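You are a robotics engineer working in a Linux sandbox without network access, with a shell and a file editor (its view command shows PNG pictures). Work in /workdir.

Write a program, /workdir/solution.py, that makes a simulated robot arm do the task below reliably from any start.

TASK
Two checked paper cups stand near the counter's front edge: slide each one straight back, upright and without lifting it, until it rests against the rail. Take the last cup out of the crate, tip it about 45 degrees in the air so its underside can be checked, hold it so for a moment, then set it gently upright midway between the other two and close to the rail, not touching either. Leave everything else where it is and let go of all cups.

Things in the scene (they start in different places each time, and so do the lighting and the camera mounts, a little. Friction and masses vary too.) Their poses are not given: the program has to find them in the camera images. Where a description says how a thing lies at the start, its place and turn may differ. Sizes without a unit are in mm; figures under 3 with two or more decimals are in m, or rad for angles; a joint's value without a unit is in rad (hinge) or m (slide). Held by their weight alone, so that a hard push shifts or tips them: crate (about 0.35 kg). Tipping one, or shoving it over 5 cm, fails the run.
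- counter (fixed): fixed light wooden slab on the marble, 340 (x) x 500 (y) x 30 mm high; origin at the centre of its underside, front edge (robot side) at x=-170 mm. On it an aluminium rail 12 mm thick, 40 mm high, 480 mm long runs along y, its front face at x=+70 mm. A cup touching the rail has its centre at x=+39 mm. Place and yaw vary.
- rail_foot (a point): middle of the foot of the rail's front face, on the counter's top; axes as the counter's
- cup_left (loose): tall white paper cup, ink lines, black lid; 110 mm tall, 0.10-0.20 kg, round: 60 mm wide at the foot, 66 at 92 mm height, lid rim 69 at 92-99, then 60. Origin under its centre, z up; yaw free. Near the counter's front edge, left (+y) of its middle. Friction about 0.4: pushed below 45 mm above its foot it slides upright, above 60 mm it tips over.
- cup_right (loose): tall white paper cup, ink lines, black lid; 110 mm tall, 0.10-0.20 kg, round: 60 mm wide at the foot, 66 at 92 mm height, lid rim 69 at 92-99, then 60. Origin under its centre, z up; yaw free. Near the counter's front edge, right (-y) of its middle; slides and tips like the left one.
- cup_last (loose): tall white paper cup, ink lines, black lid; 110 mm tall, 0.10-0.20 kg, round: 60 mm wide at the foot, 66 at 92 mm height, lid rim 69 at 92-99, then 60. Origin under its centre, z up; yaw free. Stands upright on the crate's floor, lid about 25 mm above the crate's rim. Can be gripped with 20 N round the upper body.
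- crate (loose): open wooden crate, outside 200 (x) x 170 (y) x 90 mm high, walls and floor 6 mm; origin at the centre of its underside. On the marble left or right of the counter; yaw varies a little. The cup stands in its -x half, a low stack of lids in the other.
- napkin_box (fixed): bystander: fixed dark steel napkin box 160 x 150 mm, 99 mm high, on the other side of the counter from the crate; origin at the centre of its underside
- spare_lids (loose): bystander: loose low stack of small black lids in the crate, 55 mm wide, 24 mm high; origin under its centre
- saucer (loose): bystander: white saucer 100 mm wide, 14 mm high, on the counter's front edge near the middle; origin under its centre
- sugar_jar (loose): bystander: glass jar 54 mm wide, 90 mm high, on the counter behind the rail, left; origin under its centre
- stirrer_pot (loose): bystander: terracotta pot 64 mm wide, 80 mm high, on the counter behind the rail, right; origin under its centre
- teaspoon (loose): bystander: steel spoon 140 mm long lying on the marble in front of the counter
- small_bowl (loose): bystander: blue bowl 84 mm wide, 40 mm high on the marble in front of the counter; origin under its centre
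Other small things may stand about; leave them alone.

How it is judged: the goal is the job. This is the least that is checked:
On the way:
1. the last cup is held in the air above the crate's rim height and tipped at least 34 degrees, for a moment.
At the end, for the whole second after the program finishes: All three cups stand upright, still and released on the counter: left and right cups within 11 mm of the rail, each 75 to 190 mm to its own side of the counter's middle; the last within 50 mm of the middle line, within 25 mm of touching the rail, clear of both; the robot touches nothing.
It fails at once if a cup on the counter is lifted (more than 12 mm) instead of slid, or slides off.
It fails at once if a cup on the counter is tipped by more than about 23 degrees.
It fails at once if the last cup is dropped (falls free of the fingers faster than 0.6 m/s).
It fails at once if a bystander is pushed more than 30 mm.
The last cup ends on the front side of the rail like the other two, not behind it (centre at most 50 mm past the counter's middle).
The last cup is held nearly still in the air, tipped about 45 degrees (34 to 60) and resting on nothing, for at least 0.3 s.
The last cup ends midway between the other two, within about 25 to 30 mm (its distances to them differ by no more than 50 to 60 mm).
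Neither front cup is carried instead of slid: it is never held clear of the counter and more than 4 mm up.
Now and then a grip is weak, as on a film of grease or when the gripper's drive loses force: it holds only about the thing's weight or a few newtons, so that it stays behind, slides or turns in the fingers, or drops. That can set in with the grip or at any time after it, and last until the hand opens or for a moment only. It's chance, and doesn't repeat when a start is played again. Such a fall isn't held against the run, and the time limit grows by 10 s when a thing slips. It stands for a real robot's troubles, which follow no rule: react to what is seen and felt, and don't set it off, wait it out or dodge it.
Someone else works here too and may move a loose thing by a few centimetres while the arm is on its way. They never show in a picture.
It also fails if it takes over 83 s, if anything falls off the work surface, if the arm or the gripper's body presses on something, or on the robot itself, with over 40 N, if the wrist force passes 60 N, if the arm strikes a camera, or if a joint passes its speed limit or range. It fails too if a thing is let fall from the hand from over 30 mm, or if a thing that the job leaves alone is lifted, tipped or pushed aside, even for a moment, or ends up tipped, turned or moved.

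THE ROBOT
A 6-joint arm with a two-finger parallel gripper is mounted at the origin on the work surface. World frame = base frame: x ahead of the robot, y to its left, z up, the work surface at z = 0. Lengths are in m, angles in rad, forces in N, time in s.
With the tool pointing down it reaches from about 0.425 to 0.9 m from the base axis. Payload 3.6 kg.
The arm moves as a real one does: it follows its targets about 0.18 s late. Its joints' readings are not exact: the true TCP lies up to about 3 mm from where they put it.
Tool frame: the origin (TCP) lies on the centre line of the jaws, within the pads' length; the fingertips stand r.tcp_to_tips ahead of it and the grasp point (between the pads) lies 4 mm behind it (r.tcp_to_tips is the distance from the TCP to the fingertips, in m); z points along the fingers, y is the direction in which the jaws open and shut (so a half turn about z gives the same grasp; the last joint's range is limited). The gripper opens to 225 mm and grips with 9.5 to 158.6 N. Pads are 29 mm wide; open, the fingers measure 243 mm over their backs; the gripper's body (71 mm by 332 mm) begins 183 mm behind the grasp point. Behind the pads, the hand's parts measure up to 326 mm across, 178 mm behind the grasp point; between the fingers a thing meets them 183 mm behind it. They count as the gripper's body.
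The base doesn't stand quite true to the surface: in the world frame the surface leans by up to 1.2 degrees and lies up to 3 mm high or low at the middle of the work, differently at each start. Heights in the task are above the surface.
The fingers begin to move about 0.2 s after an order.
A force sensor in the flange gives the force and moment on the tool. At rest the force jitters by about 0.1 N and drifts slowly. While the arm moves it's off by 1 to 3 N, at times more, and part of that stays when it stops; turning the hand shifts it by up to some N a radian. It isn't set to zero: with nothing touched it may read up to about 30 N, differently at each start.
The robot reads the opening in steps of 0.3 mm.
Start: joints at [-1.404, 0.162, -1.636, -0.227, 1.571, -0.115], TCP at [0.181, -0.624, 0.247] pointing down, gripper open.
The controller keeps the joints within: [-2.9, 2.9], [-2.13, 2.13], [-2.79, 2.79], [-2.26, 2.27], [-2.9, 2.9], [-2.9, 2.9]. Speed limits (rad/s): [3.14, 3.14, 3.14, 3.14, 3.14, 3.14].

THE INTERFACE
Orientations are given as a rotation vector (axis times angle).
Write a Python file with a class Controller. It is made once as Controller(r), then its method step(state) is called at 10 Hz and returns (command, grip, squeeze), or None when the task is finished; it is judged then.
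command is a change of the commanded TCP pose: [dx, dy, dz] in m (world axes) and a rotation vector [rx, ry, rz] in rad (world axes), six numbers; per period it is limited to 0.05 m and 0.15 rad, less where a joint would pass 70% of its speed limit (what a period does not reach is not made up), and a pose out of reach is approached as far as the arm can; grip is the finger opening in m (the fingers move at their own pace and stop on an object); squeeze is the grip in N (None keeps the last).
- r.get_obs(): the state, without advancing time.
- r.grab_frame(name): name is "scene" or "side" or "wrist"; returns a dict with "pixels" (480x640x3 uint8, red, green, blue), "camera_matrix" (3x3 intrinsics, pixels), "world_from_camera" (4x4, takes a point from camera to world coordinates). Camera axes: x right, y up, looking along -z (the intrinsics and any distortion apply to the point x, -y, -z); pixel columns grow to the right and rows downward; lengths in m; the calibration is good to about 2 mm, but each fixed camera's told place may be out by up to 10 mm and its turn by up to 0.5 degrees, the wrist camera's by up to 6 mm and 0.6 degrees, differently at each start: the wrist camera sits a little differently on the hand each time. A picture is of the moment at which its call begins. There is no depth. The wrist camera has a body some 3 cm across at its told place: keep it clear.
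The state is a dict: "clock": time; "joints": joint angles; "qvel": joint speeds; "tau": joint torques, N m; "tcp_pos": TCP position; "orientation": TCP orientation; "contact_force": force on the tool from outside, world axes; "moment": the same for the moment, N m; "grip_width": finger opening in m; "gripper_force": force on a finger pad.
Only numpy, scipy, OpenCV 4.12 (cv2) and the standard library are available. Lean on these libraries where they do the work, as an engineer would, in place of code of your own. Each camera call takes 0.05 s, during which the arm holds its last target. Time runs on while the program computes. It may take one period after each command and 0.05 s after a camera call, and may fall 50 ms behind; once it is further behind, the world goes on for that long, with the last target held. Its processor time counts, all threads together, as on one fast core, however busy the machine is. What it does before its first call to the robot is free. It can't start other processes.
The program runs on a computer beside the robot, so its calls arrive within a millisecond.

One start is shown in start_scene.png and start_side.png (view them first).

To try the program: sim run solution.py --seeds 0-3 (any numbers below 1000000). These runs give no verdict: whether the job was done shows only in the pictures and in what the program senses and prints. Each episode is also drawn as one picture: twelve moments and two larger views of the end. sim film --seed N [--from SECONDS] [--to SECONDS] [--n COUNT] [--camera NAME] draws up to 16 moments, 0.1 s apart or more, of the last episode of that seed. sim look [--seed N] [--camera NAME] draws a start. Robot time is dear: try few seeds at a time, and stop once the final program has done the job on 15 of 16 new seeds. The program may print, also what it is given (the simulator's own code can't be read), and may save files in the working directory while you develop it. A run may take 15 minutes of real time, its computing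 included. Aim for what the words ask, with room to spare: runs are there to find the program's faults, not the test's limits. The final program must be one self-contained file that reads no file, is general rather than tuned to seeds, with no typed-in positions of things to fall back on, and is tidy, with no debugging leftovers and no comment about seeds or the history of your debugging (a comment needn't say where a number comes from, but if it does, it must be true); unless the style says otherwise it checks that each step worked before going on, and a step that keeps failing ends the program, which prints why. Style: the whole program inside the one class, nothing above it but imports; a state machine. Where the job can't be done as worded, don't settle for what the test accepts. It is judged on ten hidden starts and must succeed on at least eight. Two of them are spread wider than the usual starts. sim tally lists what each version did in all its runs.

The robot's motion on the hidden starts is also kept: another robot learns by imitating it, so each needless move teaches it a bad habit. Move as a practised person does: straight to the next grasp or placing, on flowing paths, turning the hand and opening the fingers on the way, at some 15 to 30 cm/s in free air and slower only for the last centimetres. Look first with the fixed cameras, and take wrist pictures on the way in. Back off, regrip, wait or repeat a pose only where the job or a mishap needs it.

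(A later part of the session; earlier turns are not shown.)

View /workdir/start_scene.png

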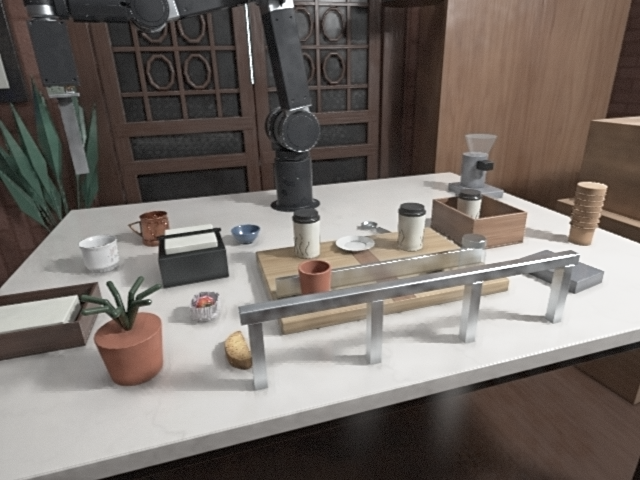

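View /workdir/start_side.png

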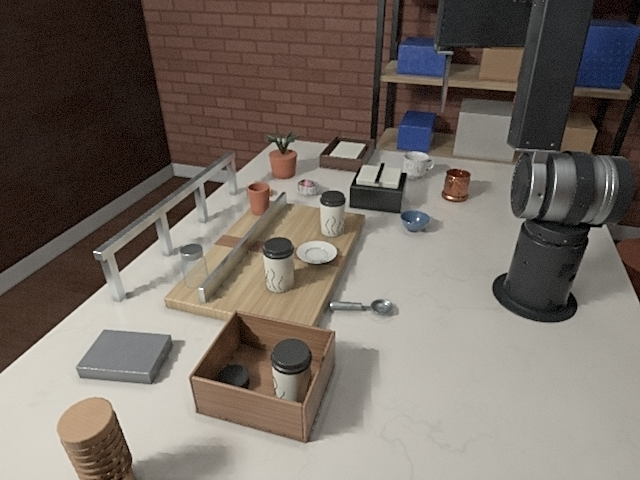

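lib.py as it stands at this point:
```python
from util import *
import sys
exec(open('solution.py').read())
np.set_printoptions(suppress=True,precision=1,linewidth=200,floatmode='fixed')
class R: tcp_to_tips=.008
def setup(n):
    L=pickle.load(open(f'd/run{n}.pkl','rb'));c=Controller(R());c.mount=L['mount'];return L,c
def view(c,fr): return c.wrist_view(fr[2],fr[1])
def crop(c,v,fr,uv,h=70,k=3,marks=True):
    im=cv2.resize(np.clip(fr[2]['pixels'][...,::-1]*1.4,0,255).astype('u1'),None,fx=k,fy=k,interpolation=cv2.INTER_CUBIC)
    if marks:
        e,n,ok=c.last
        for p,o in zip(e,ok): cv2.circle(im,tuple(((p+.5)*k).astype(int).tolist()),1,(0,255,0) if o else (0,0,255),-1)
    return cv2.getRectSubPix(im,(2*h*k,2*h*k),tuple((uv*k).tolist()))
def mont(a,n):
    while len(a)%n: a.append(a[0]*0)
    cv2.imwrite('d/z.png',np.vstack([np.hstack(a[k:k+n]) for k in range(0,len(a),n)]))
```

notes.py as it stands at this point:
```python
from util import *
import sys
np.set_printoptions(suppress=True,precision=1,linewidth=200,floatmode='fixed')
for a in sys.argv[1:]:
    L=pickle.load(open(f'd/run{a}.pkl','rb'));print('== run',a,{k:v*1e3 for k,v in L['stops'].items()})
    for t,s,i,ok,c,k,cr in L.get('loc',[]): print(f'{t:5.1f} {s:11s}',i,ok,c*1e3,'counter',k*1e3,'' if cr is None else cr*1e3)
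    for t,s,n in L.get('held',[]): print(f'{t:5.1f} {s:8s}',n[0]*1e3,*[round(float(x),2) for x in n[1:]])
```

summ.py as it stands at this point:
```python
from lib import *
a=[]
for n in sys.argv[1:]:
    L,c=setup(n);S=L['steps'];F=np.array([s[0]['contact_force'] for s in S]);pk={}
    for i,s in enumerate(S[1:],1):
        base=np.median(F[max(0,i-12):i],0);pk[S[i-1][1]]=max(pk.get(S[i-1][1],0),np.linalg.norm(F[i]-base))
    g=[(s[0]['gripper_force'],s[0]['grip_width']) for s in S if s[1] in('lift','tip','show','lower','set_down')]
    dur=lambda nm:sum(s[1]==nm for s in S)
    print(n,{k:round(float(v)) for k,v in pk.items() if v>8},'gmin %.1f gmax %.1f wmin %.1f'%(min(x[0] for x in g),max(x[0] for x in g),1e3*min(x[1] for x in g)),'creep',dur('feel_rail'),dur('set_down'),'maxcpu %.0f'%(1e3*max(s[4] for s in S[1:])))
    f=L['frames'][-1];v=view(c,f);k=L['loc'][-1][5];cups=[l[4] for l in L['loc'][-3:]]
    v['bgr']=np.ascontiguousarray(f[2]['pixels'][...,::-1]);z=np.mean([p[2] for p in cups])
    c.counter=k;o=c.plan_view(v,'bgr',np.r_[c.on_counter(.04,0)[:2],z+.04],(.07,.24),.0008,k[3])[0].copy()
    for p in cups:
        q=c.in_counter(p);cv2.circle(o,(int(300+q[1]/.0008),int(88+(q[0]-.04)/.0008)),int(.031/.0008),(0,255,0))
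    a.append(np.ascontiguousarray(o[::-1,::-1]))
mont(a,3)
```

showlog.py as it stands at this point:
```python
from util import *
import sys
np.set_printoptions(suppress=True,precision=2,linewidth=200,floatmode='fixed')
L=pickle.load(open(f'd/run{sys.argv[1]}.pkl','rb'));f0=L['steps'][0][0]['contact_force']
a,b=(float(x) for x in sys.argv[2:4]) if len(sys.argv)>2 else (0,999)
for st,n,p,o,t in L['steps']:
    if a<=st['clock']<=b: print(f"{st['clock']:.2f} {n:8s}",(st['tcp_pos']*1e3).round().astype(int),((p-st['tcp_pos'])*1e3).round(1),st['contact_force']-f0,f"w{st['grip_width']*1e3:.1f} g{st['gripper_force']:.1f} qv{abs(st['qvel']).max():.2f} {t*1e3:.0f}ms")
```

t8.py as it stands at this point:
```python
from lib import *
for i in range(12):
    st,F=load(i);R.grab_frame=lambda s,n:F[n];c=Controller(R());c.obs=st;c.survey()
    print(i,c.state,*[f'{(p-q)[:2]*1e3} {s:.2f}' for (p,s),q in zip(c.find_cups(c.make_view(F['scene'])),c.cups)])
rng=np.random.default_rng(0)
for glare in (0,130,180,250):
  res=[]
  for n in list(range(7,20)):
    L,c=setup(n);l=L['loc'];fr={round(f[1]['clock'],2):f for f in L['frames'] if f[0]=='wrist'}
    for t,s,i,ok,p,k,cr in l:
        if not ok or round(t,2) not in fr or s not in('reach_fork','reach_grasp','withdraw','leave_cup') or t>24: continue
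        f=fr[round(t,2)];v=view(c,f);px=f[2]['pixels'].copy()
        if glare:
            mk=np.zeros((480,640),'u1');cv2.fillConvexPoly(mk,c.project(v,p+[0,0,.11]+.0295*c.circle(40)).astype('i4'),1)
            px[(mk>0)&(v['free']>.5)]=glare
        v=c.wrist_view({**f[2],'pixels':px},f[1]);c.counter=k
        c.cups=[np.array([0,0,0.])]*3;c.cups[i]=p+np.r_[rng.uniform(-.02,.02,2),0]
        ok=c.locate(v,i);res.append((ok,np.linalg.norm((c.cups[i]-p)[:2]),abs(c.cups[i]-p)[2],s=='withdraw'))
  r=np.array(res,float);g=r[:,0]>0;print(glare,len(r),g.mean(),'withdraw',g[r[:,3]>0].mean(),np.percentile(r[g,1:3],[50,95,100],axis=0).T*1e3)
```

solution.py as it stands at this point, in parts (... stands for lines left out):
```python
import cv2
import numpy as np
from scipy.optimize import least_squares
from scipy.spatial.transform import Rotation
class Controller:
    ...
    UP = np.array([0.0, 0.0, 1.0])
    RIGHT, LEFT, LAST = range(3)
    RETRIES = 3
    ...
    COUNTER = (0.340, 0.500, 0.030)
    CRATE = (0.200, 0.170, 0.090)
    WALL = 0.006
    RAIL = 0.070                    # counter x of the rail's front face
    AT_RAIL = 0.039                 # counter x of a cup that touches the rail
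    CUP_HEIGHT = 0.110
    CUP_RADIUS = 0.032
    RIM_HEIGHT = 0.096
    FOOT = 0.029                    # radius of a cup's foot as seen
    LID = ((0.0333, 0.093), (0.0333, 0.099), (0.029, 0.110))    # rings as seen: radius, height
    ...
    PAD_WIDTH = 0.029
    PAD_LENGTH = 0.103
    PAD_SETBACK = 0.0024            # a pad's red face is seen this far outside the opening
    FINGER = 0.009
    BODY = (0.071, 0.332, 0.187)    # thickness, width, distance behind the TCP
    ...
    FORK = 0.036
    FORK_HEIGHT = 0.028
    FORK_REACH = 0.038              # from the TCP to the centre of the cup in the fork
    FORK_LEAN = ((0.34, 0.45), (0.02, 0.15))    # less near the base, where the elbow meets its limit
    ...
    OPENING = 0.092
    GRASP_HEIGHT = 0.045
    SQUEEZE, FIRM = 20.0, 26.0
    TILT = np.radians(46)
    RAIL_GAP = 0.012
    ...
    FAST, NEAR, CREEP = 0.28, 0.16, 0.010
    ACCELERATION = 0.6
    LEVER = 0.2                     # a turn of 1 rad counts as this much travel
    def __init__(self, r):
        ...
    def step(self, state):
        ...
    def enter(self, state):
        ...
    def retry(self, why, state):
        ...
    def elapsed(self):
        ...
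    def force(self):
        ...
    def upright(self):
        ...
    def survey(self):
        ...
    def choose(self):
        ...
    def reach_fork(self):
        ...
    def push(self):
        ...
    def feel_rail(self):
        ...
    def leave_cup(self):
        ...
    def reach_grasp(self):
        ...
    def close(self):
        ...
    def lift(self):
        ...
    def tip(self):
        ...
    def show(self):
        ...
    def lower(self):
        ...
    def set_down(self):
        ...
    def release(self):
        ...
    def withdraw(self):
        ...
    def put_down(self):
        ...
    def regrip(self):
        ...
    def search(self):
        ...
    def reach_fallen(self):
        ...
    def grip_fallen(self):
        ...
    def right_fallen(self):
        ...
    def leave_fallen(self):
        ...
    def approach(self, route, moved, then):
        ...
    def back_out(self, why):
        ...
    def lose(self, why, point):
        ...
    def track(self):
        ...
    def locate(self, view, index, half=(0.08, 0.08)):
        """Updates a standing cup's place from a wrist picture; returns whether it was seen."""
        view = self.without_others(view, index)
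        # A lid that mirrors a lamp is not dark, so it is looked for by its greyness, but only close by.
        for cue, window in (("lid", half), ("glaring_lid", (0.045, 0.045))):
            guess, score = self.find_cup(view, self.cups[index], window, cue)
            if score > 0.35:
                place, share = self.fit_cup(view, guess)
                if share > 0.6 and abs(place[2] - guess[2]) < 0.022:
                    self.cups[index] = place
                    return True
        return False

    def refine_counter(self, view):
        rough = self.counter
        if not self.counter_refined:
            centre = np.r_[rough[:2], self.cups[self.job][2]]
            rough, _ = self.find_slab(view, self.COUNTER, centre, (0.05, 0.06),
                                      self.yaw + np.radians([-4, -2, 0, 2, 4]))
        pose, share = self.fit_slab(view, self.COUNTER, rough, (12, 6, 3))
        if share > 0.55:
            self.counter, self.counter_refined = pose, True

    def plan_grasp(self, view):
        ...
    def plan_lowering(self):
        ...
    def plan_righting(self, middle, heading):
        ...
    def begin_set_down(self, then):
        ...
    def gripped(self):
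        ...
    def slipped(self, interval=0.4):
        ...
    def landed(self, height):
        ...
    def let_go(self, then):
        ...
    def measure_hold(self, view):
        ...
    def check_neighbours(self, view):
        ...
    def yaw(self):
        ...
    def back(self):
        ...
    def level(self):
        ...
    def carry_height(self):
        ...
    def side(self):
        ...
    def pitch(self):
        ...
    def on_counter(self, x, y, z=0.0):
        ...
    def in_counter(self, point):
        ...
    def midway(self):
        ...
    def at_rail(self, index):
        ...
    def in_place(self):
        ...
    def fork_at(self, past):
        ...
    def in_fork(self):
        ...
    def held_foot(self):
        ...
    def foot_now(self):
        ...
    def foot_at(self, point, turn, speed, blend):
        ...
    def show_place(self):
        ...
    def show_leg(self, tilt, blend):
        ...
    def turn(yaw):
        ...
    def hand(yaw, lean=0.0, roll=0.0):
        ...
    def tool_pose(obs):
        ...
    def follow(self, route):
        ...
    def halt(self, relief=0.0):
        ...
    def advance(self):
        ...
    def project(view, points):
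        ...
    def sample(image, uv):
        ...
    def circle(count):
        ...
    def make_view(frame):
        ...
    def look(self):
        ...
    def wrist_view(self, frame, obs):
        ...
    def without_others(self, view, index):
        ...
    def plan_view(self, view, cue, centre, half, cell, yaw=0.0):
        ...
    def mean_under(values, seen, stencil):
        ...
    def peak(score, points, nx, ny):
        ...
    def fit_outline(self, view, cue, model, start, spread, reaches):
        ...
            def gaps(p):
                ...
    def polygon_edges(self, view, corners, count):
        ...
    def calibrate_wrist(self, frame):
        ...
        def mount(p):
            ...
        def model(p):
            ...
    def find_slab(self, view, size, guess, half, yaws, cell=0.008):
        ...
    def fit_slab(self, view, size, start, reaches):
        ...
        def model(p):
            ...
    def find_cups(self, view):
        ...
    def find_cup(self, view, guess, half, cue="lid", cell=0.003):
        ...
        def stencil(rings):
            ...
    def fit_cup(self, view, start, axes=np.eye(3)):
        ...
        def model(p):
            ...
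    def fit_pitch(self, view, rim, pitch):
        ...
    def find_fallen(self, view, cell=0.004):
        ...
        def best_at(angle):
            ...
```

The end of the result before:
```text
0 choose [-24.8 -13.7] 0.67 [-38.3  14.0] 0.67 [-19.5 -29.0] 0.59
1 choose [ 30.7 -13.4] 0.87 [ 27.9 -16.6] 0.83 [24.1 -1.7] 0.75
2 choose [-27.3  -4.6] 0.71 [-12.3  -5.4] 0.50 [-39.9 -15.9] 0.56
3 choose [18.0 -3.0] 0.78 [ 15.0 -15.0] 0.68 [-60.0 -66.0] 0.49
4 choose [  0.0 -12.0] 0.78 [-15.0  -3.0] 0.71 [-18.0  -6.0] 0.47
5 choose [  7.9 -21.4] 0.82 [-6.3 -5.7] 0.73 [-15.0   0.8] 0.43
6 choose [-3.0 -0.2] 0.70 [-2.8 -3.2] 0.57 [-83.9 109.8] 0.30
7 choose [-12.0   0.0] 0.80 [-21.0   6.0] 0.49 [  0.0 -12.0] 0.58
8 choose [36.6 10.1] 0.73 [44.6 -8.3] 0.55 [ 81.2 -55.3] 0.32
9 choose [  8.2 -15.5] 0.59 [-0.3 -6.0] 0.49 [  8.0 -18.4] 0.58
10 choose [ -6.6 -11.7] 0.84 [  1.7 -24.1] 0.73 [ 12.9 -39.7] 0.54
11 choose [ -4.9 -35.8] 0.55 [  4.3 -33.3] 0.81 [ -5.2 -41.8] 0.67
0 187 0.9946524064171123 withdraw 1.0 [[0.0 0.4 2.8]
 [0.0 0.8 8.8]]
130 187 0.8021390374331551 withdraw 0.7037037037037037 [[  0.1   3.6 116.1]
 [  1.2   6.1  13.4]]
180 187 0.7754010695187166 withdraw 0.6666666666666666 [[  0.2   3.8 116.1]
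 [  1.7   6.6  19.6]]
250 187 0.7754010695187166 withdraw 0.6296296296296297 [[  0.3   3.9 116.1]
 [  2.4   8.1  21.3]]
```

```bash
cd /workdir; cat > t9.py <<'E'
from lib import *
rng=np.random.default_rng(0);a=[]
for n in list(range(7,20)):
    L,c=setup(n);l=L['loc'];fr={round(f[1]['clock'],2):f for f in L['frames'] if f[0]=='wrist'};line=''
    for t,s,i,ok,p,k,cr in l:
        if not ok or round(t,2) not in fr or s not in('reach_fork','reach_grasp','leave_cup') or t>17: continue
        f=fr[round(t,2)];v=view(c,f);px=f[2]['pixels'].copy()
        mk=np.zeros((480,640),'u1');cv2.fillConvexPoly(mk,c.project(v,p+[0,0,.11]+.0295*c.circle(40)).astype('i4'),1)
        px[(mk>0)&(v['free']>.5)]=170
        v=c.wrist_view({**f[2],'pixels':px},f[1]);c.counter=k
        c.cups=[np.array([0,0,0.])]*3;c.cups[i]=g0=p+np.r_[rng.uniform(-.02,.02,2),0]
        ok=c.locate(v,i);e=np.linalg.norm((c.cups[i]-p)[:2])
        g,sc=c.find_cup(v,g0,(.045,.045),'glaring_lid');q,sh=c.fit_cup(v,g)
        line+=f" {i}:{'ok' if ok and e<.006 else 'BAD%.0f'%(e*1e3) if ok else 'miss(%.2f,%.2f,%.0f,%.0f)'%(sc,sh,1e3*np.linalg.norm((g-p)[:2]),1e3*(q-g)[2])}"
        if ok and e>.02: im=np.ascontiguousarray(px[...,::-1]);cv2.circle(im,tuple(c.project(v,c.cups[i]+[0,0,.1]).astype(int).tolist()),5,(0,255,0),-1);a.append(im)
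    print(n,line)
if a: mont(a,3)
E
python3 t9.py
```

```text
7  0:miss(0.35,1.00,3,5) 0:ok 0:ok 0:ok 1:ok 1:ok 1:ok 1:ok 2:ok 2:ok 2:ok 2:ok
8  0:miss(0.34,0.55,22,-94) 0:ok 0:ok 0:ok 1:miss(0.21,0.95,4,4) 1:miss(0.34,1.00,2,2) 1:ok 1:ok 1:ok 2:ok 2:ok 2:ok
9  0:ok 0:ok 0:ok 0:ok 1:ok 1:ok 1:ok 2:ok 2:miss(0.52,0.57,12,-25) 2:ok 2:ok
10  0:ok 0:ok 0:ok 0:ok 1:ok 1:ok 1:ok 1:ok 2:BAD9 2:ok 2:ok 2:ok
11  0:miss(0.28,0.23,16,-5) 0:ok 0:ok 0:ok 1:miss(0.23,1.00,4,4) 1:miss(0.33,1.00,1,1) 1:miss(0.34,1.00,1,0) 1:ok 2:ok 2:ok 2:ok
12  0:ok 0:ok 0:ok 0:ok 1:miss(0.26,0.60,32,-65) 1:ok 1:ok 1:ok 1:ok 2:ok 2:ok 2:ok
13  0:miss(0.40,0.53,22,-68) 0:ok 0:ok 0:ok 1:miss(0.43,0.55,30,-62) 1:ok 1:ok 1:ok 1:ok 2:ok 2:ok 2:ok 2:ok
14  0:miss(0.33,0.40,21,-15) 0:ok 0:ok 0:ok 1:BAD71 1:ok 1:ok 1:ok 1:ok 2:ok 2:miss(0.53,0.55,13,-38) 2:ok 2:ok
15  0:miss(0.29,0.52,22,-36) 0:ok 0:ok 0:ok 1:miss(0.30,0.45,31,-43) 1:ok 1:ok 1:ok 1:ok 2:BAD8 2:miss(0.50,0.56,7,-3) 2:ok 2:ok
16  0:miss(0.35,0.37,23,-15) 0:ok 0:ok 0:miss(0.30,0.96,0,-0) 1:ok 1:ok 1:ok 1:miss(0.30,0.95,1,-0) 2:miss(0.36,0.58,5,-26) 2:miss(0.47,0.44,21,0) 2:miss(0.55,0.44,23,1) 2:ok 2:ok
17  0:miss(0.34,0.38,23,-56) 0:ok 0:ok 0:ok 1:miss(0.39,0.40,29,-9) 1:ok 1:ok 1:ok 2:miss(0.43,0.41,37,0) 2:miss(0.52,0.32,14,6) 2:ok 2:ok
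18  0:miss(0.34,0.47,22,-55) 0:ok 0:ok 0:ok 1:miss(0.39,0.55,28,-60) 1:ok 1:ok 1:ok 2:miss(0.43,0.46,37,4) 2:miss(0.51,0.57,13,-4) 2:ok 2:ok
19  0:miss(0.42,0.55,22,-47) 0:ok 0:ok 0:ok 1:ok 1:ok 1:ok 1:ok 2:ok 2:ok 2:miss(0.55,0.55,6,6)
```

```bash
cd /workdir; python3 - <<'E'
m=open('solution.py').read()
def rep(a,b):
    global m
    assert a in m,a
    m=m.replace(a,b)
rep('''        for cue, window in (("lid", half), ("glaring_lid", (0.045, 0.045))):
            guess, score = self.find_cup(view, self.cups[index], window, cue)
            if score > 0.35:
''','''        close = 0.045 if np.linalg.norm((view["pose"][:3, 3] - self.cups[index])[:2]) < 0.11 else 0.012
        for cue, window, least in (("lid", half, 0.4), ("glaring_lid", (close, close), 0.22)):
            guess, score = self.find_cup(view, self.cups[index], window, cue)
            if score > least:
''')
open('solution.py','w').write(m)
E
python3 t9.py | grep -o 'BAD[0-9]*'; python3 t8.py | tail -8
(cat solution.py wrap.txt; cat <<'E'

_L = Controller
class Controller(_L):
    def survey(s):
        super().survey(); s.cups=[s.cups[0]+[.03,-.03,0],s.cups[1]+[-.02,.04,0],s.cups[2]+[.04,.02,0]]
E
) > dev.py; sim run dev.py --seeds 9; python3 notes.py 20 | head -24; python3 summ.py 20; python3 showlog.py 20 3 6.2
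```

```text
BAD8
BAD71
BAD8
0 187 0.9946524064171123 withdraw 1.0 [[0.0 0.4 2.8]
 [0.0 0.8 8.8]]
130 187 0.9251336898395722 withdraw 0.9629629629629629 [[  0.2   3.0 116.1]
 [  1.4   5.8   9.1]]
180 187 0.8983957219251337 withdraw 0.8148148148148148 [[  0.2   3.8 116.1]
 [  1.7   6.6  19.6]]
250 187 0.8823529411764706 withdraw 0.8518518518518519 [[  0.3   3.9 116.1]
 [  2.4   7.5  21.3]]
seed 9: ran (23.6 s)
  peaks (forces smoothed over 0.04 s; joint_speed as a share of its limit): {'wrist_N': 14.65, 'joint_speed': 0.35}
  printed:
    22.2 s: all three cups stand at the rail
    log 20
seed 9 drawn, picture: /workdir/pics/film_45_9.png
1 run
== run 20 {0: array([572.8, -25.5,  31.0]), 1: array([580.2, 203.8,  29.4])}
  2.4 reach_fork  0 True [446.8 -22.2  29.8] counter [534.4 123.6  30.0 -52.4] 
  2.9 reach_fork  0 True [447.4 -22.9  31.8] counter [533.9  90.7  24.3 -16.3] 
  3.3 reach_fork  0 True [447.6 -22.9  31.0] counter [534.5  89.8  21.7 -18.5] 
  6.0 leave_cup   0 True [574.1 -24.3  29.5] counter [534.5  89.8  21.7 -18.5] 
  7.0 reach_fork  1 True [474.5 206.0  27.5] counter [534.5  89.8  21.7 -18.5] 
  7.5 reach_fork  1 True [475.4 205.9  30.3] counter [534.5  89.8  21.7 -18.5] 
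  7.9 reach_fork  1 True [475.7 205.9  29.4] counter [537.3  87.7  23.6 -18.6] 
 10.6 leave_cup   1 True [580.0 204.7  27.9] counter [537.3  87.7  23.6 -18.6] 
 11.9 reach_grasp 2 True [ 393.6 -278.5   11.9] counter [537.3  87.7  23.6 -18.6] 
 12.3 reach_grasp 2 True [ 392.0 -279.7   11.8] counter [537.3  87.7  23.6 -18.6] 
 12.8 reach_grasp 2 True [ 390.9 -280.2   10.7] counter [537.3  87.7  23.6 -18.6] [ 403.0 -271.2   95.9  -47.4]
 13.2 reach_grasp 2 True [ 390.6 -280.3   10.6] counter [537.3  87.7  23.6 -18.6] [ 402.2 -275.2   87.4  -47.6]
 13.7 reach_grasp 2 True [ 390.3 -279.9   10.3] counter [537.3  87.7  23.6 -18.6] [ 401.7 -274.3   86.7  -55.1]
 19.0 lower       0 True [576.2 -23.4  27.7] counter [537.3  87.7  23.6 -18.6] [ 401.7 -274.3   86.7  -55.1]
 19.0 lower       1 True [579.8 204.2  27.1] counter [537.3  87.7  23.6 -18.6] [ 401.7 -274.3   86.7  -55.1]
 19.4 lower       0 True [576.6 -23.7  28.5] counter [537.3  87.7  23.6 -18.6] [ 401.7 -274.3   86.7  -55.1]
 19.4 lower       1 True [580.1 203.6  26.1] counter [537.3  87.7  23.6 -18.6] [ 401.7 -274.3   86.7  -55.1]
 19.9 lower       0 True [576.5 -24.1  28.0] counter [537.3  87.7  23.6 -18.6] [ 401.7 -274.3   86.7  -55.1]
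 19.9 lower       1 True [580.1 203.3  25.9] counter [537.3  87.7  23.6 -18.6] [ 401.7 -274.3   86.7  -55.1]
 22.2 withdraw    0 True [576.7 -24.2  29.3] counter [537.3  87.7  23.6 -18.6] [ 401.7 -274.3   86.7  -55.1]
 22.2 withdraw    1 True [579.9 203.6  25.8] counter [537.3  87.7  23.6 -18.6] [ 401.7 -274.3   86.7  -55.1]
 22.2 withdraw    2 True [565.6  90.0  29.5] counter [537.3  87.7  23.6 -18.6] [ 401.7 -274.3   86.7  -55.1]
 14.4 lift     [-0.4 -0.7 45.7] -0.53 -0.75
20 {'feel_rail': 12, 'leave_cup': 11} gmin 19.9 gmax 19.9 wmin 66.8 creep 16 8 maxcpu 94
3.00 reach_fork [373 -44 186] [  1.90  12.90 -52.60] [-1.68  3.50  3.43] w36.0 g0.0 qv0.45 0ms
3.10 reach_fork [375 -38 170] [  1.30   9.50 -56.30] [-2.35  3.75  1.72] w36.0 g0.0 qv0.76 0ms
3.20 reach_fork [376 -34 150] [  1.10   7.50 -53.90] [-0.60  3.26  1.06] w36.0 g0.0 qv0.88 0ms
3.30 reach_fork [377 -31 130] [  0.90   6.70 -53.10] [-0.41  3.24  1.14] w36.0 g0.0 qv0.93 39ms
3.45 reach_fork [379 -27 106] [  0.40   4.30 -36.80] [-3.01  3.52  0.15] w36.0 g0.0 qv0.78 0ms
3.55 push     [380 -25  91] [  4.90   3.20 -27.80] [-1.35  2.35 -1.44] w36.0 g0.0 qv0.81 0ms
3.65 push     [381 -24  79] [ 15.10   1.70 -18.10] [-2.32  4.36 -1.01] w36.0 g0.0 qv0.64 0ms
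3.75 push     [384 -23  72] [ 25.70   0.40 -10.50] [-3.74  2.99 -1.40] w36.0 g0.0 qv0.49 0ms
3.85 push     [390 -22  66] [34.20 -0.80 -4.80] [-2.02  2.42  1.76] w36.0 g0.0 qv0.46 0ms
3.95 push     [397 -21  61] [40.80 -2.10 -0.30] [-2.76  3.29 -1.45] w36.0 g0.0 qv0.45 1ms
4.05 push     [410 -21  60] [41.90 -2.00  0.20] [-2.10  3.22 -0.54] w36.0 g0.0 qv0.42 0ms
4.15 push     [424 -21  60] [42.20 -2.10  0.20] [-1.93  3.76  0.61] w36.0 g0.2 qv0.40 0ms
4.25 push     [437 -21  60] [42.30 -2.10  0.20] [-1.91  3.07  0.13] w36.0 g0.2 qv0.37 0ms
4.35 push     [451 -22  59] [42.40 -2.00  0.20] [-2.15  4.16  0.28] w36.0 g0.2 qv0.35 0ms
4.45 push     [465 -22  59] [42.40 -1.90  0.10] [-1.17  4.23 -0.56] w36.0 g0.2 qv0.33 0ms
4.55 push     [479 -22  59] [39.00 -1.80 -0.00] [-2.03  3.63  0.42] w36.0 g0.2 qv0.33 0ms
4.65 push     [494 -23  60] [31.20 -1.50 -0.60] [-1.11  3.74 -0.41] w36.0 g0.2 qv0.32 0ms
4.75 push     [508 -23  61] [20.90 -0.90 -1.60] [-1.12  2.79 -0.72] w36.0 g0.2 qv0.29 0ms
4.85 feel_rail [518 -24  61] [11.40 -0.30 -1.80] [-0.88  3.38 -0.01] w36.0 g0.2 qv0.21 1ms
4.95 feel_rail [524 -24  60] [ 6.20 -0.00 -1.30] [-1.54  3.47  0.97] w36.0 g0.3 qv0.13 0ms
5.05 feel_rail [528 -24  60] [ 3.90  0.10 -0.90] [-1.86  3.20  0.32] w36.0 g0.3 qv0.06 0ms
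5.15 feel_rail [530 -25  60] [ 3.10  0.10 -0.70] [-2.35  3.28  0.90] w36.0 g0.3 qv0.04 0ms
5.25 feel_rail [531 -25  60] [ 2.80  0.20 -0.60] [-2.19  3.28  0.91] w36.0 g0.3 qv0.03 0ms
5.35 feel_rail [532 -25  60] [ 2.70  0.20 -0.50] [-2.21  3.56  0.63] w36.0 g0.3 qv0.03 0ms
5.45 feel_rail [533 -25  60] [ 2.60  0.20 -0.50] [-2.01  3.62  0.72] w36.0 g0.3 qv0.03 0ms
5.55 feel_rail [534 -25  60] [ 2.60  0.20 -0.50] [-1.90  3.33  0.98] w36.0 g0.3 qv0.03 0ms
5.65 leave_cup [535 -25  59] [-5.40  0.10  2.50] [-7.13  3.67  4.09] w36.0 g2.3 qv0.02 0ms
5.75 leave_cup [535 -25  59] [-16.50   0.30   7.80] [-5.26  3.68  3.94] w36.0 g2.1 qv0.01 0ms
5.85 leave_cup [534 -25  61] [-28.50   0.30  12.00] [ 1.05  3.62 -1.52] w36.0 g0.0 qv0.17 0ms
5.95 leave_cup [527 -24  65] [-31.00  -0.30  11.60] [-0.45  3.73  0.24] w36.0 g0.0 qv0.33 0ms
6.05 reach_fork [517 -23  70] [-25.40  -0.60  23.40] [ 0.03  3.79 -0.35] w36.0 g0.0 qv0.37 40ms
6.20 reach_fork [503 -23  77] [-16.90   5.20  27.00] [-1.89  4.01 -3.63] w36.0 g0.0 qv0.33 0ms
```

```bash
cd /workdir; sed -i 's/^rng=np.random.default_rng(0)$/rng=np.random.default_rng(0);a=[]/; s/^        ok=c.locate(v,i);res.append.*/&\n        if ok and res[-1][1]>.02: print(n,t,s,i,c.cups[i]-p,c.find_cup(v,p,(.1,.1))[1],c.fit_cup(v,c.cups[i])[1]);im=np.ascontiguousarray(px[...,::-1]);cv2.circle(im,tuple(c.project(v,c.cups[i]+[0,0,.1]).astype(int).tolist()),5,(0,255,0),-1);a.append(im)/; s/for glare in (0,130,180,250)/for glare in (130,180)/' t8.py; echo "mont(a,3)" >> t8.py; python3 t8.py | tail -n +13
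```

View /workdir/d/z.png

```text
14 13.75 reach_grasp 2 [ 0.1 -0.0 -0.0] 0.5379832 0.5333333333333333
14 23.7 withdraw 0 [-0.1  0.1 -0.0] 0.90986824 1.0
16 19.15 reach_grasp 2 [ 0.1 -0.0 -0.0] 0.7622152 0.9666666666666667
16 19.6 reach_grasp 2 [ 0.1 -0.0 -0.0] 0.7563487 0.9666666666666667
130 187 0.9197860962566845 withdraw 0.8518518518518519 [[  0.2   2.6 114.8]
 [  1.4   5.8  21.9]]
13 12.5333 reach_grasp 2 [ 0.1  0.0 -0.0] 0.45235366 0.4166666666666667
14 6.65 reach_fork 1 [-0.0  0.1  0.0] 0.7912976 0.9259259259259259
14 23.7 withdraw 2 [ 0.1 -0.1 -0.0] 0.88455516 1.0
16 19.15 reach_grasp 2 [ 0.1 -0.0 -0.0] 0.7622152 0.9666666666666667
180 187 0.9144385026737968 withdraw 0.9629629629629629 [[  0.3   3.3 116.1]
 [  1.5   6.7  13.6]]
```

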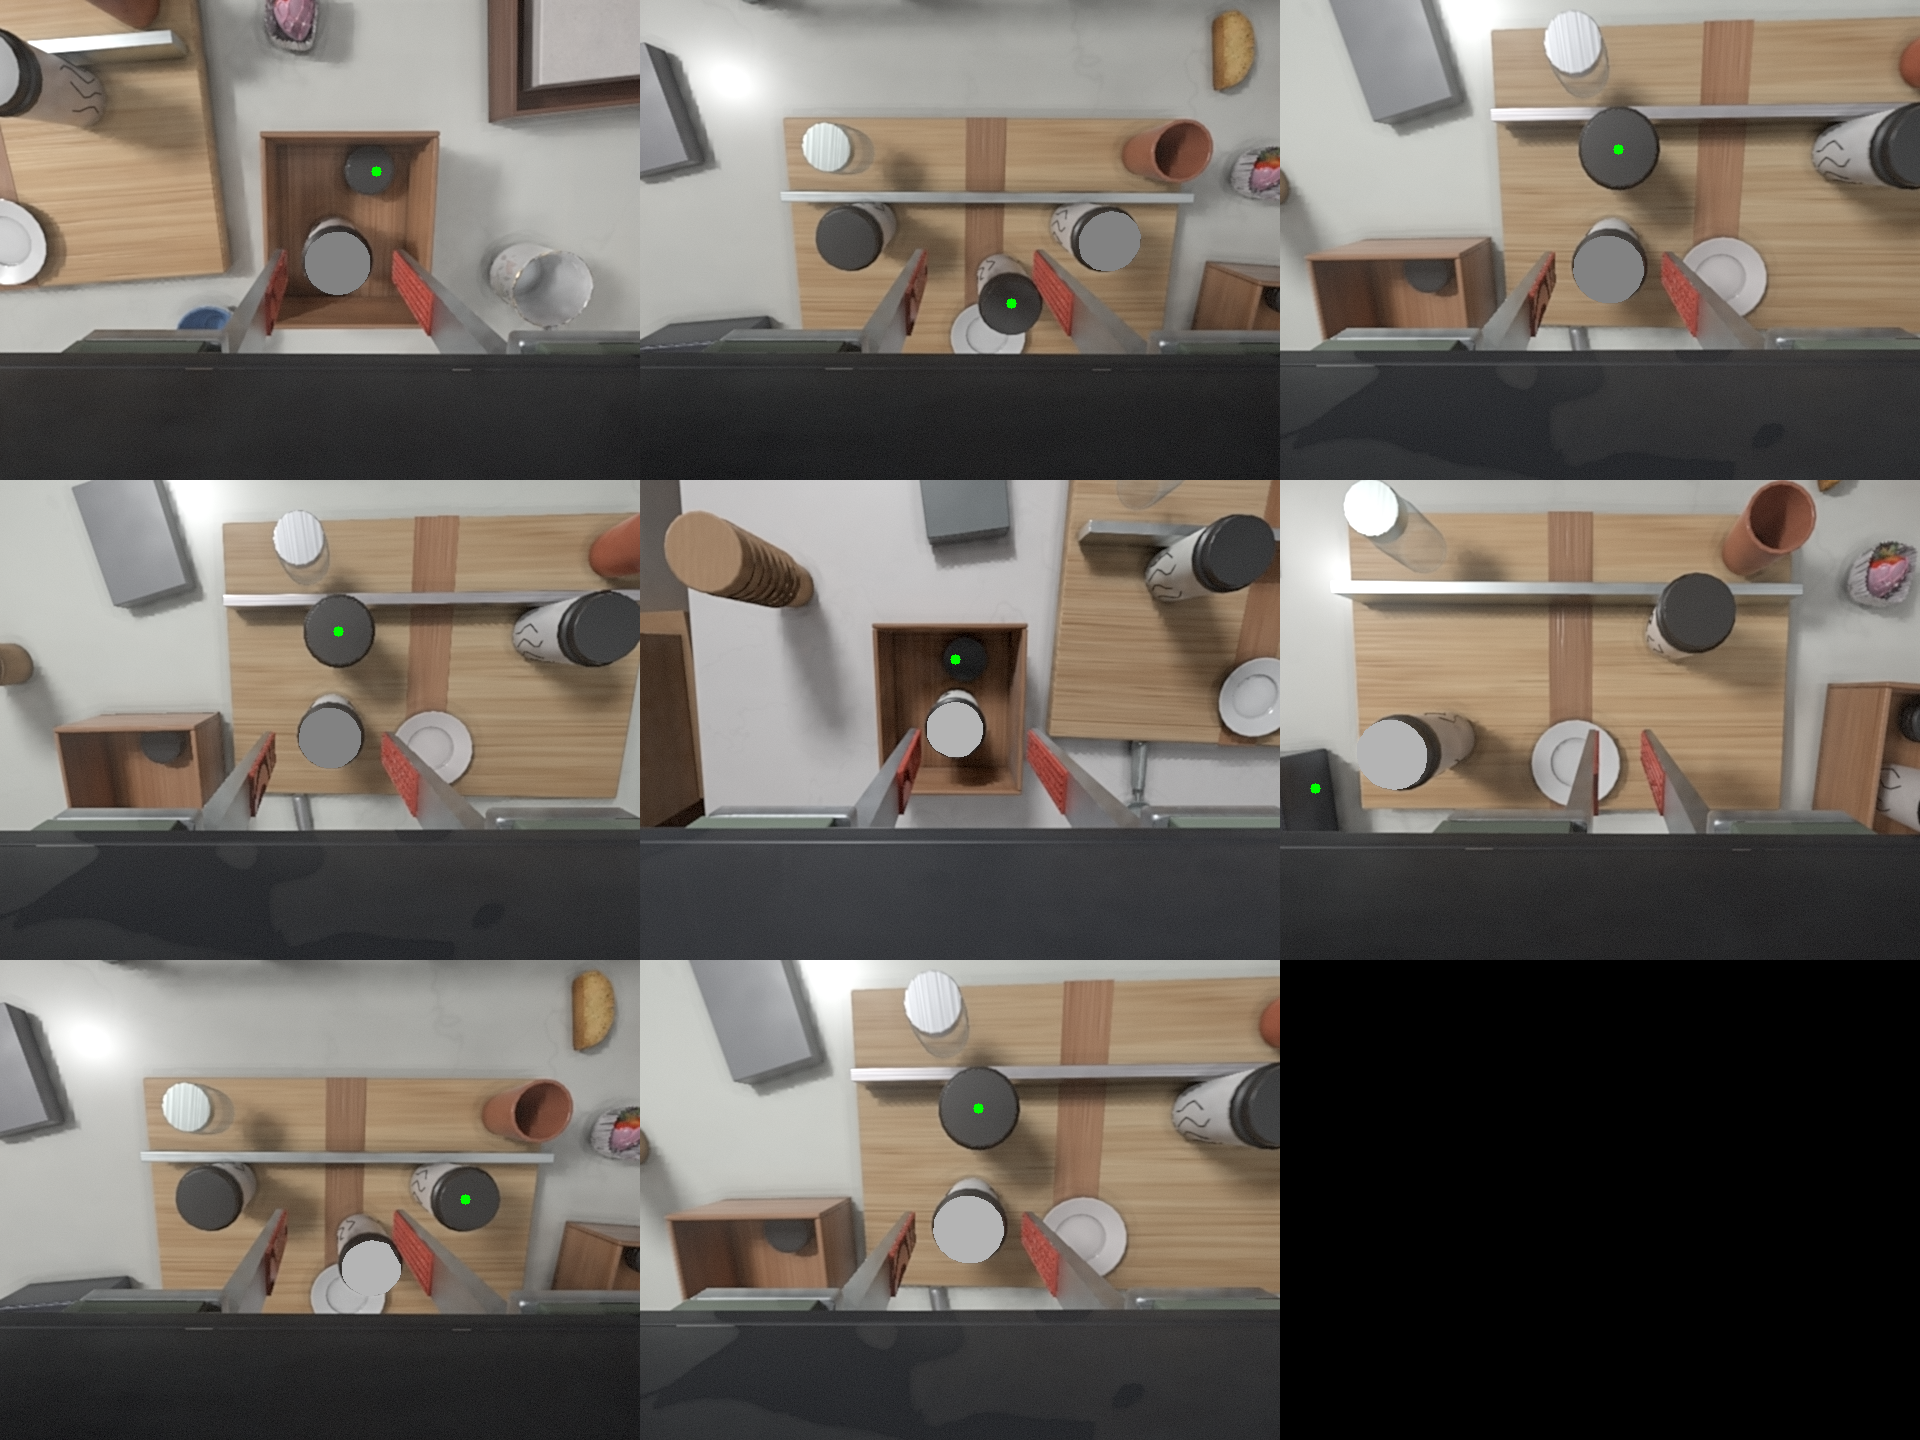

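```bash
cd /workdir; python3 - <<'E'
m=open('solution.py').read()
a=m.index("        view = self.without_others(view, index)\n");b=m.index("    def refine_counter")
m=m[:a]+'''        view, before = self.without_others(view, index), self.cups[index]
        # A lid that mirrors a lamp is not dark, so it is looked for by its greyness, but only close by.
        close = 0.045 if np.linalg.norm((view["pose"][:3, 3] - before)[:2]) < 0.11 else 0.012
        found = False
        for cue, window, least in (("lid", half, 0.4), ("glaring_lid", (close, close), 0.22)):
            guess, score = self.find_cup(view, before, window, cue)
            far = np.linalg.norm(guess - before) > 0.055
            if score > (0.57 if far else least):
                place, share = self.fit_cup(view, guess)
                if share > 0.6 and abs(place[2] - guess[2]) < 0.022:
                    self.cups[index], found = place, True
                    if not far:
                        break
        return found

'''+m[b:]
open('solution.py','w').write(m)
E
python3 t8.py | tail -n +13; awk 'length>118' solution.py; wc -l solution.py; sim run solution.py --seeds 100-107 | grep -v drawn
```

```text
130 187 0.9197860962566845 withdraw 0.8518518518518519 [[ 0.2  1.8  7.8]
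 [ 1.4  5.8 14.3]]
180 187 0.9144385026737968 withdraw 0.9629629629629629 [[ 0.3  1.9  7.8]
 [ 1.5  6.7 13.6]]
971 solution.py
seed 100: ran (22.73 s, 0.08 s of it while the program computed)
  peaks (forces smoothed over 0.04 s; joint_speed as a share of its limit): {'wrist_N': 18.4, 'joint_speed': 0.32}
  printed:
    21.4 s: all three cups stand at the rail
seed 101: ran (23.76 s, 0.06 s of it while the program computed)
  peaks (forces smoothed over 0.04 s; joint_speed as a share of its limit): {'wrist_N': 17.73, 'joint_speed': 0.35}
  printed:
    22.4 s: all three cups stand at the rail
seed 102: ran (23.83 s, 0.08 s of it while the program computed)
  peaks (forces smoothed over 0.04 s; joint_speed as a share of its limit): {'wrist_N': 11.46, 'joint_speed': 0.32}
  printed:
    22.5 s: all three cups stand at the rail
seed 103: ran (23.84 s, 0.09 s of it while the program computed)
  peaks (forces smoothed over 0.04 s; joint_speed as a share of its limit): {'wrist_N': 14.37, 'joint_speed': 0.31}
  printed:
    22.5 s: all three cups stand at the rail
seed 104: ran (22.85 s, 0.1 s of it while the program computed)
  peaks (forces smoothed over 0.04 s; joint_speed as a share of its limit): {'wrist_N': 19.43, 'joint_speed': 0.32}
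  printed:
    21.5 s: all three cups stand at the rail
seed 105: ran (23.82 s, 0.07 s of it while the program computed)
  peaks (forces smoothed over 0.04 s; joint_speed as a share of its limit): {'wrist_N': 9.51, 'joint_speed': 0.35}
  printed:
    22.5 s: all three cups stand at the rail
seed 106: ran (23.32 s, 0.07 s of it while the program computed)
  peaks (forces smoothed over 0.04 s; joint_speed as a share of its limit): {'wrist_N': 15.54, 'joint_speed': 0.32}
  printed:
    22.0 s: all three cups stand at the rail
seed 107: ran (22.32 s, 0.07 s of it while the program computed)
  peaks (forces smoothed over 0.04 s; joint_speed as a share of its limit): {'wrist_N': 14.72, 'joint_speed': 0.33}
  printed:
    21.0 s: all three cups stand at the rail
8 run
Traceback (most recent call last):
  File "/workdir/t8.py", line 21, in <module>
    mont(a,3)
    ~~~~^^^^^
  File "/workdir/lib.py", line 17, in mont
    cv2.imwrite('d/z.png',np.vstack([np.hstack(a[k:k+n]) for k in range(0,len(a),n)]))
                          ~~~~~~~~~^^^^^^^^^^^^^^^^^^^^^^^^^^^^^^^^^^^^^^^^^^^^^^^^^^
ValueError: need at least one array to concatenate
```

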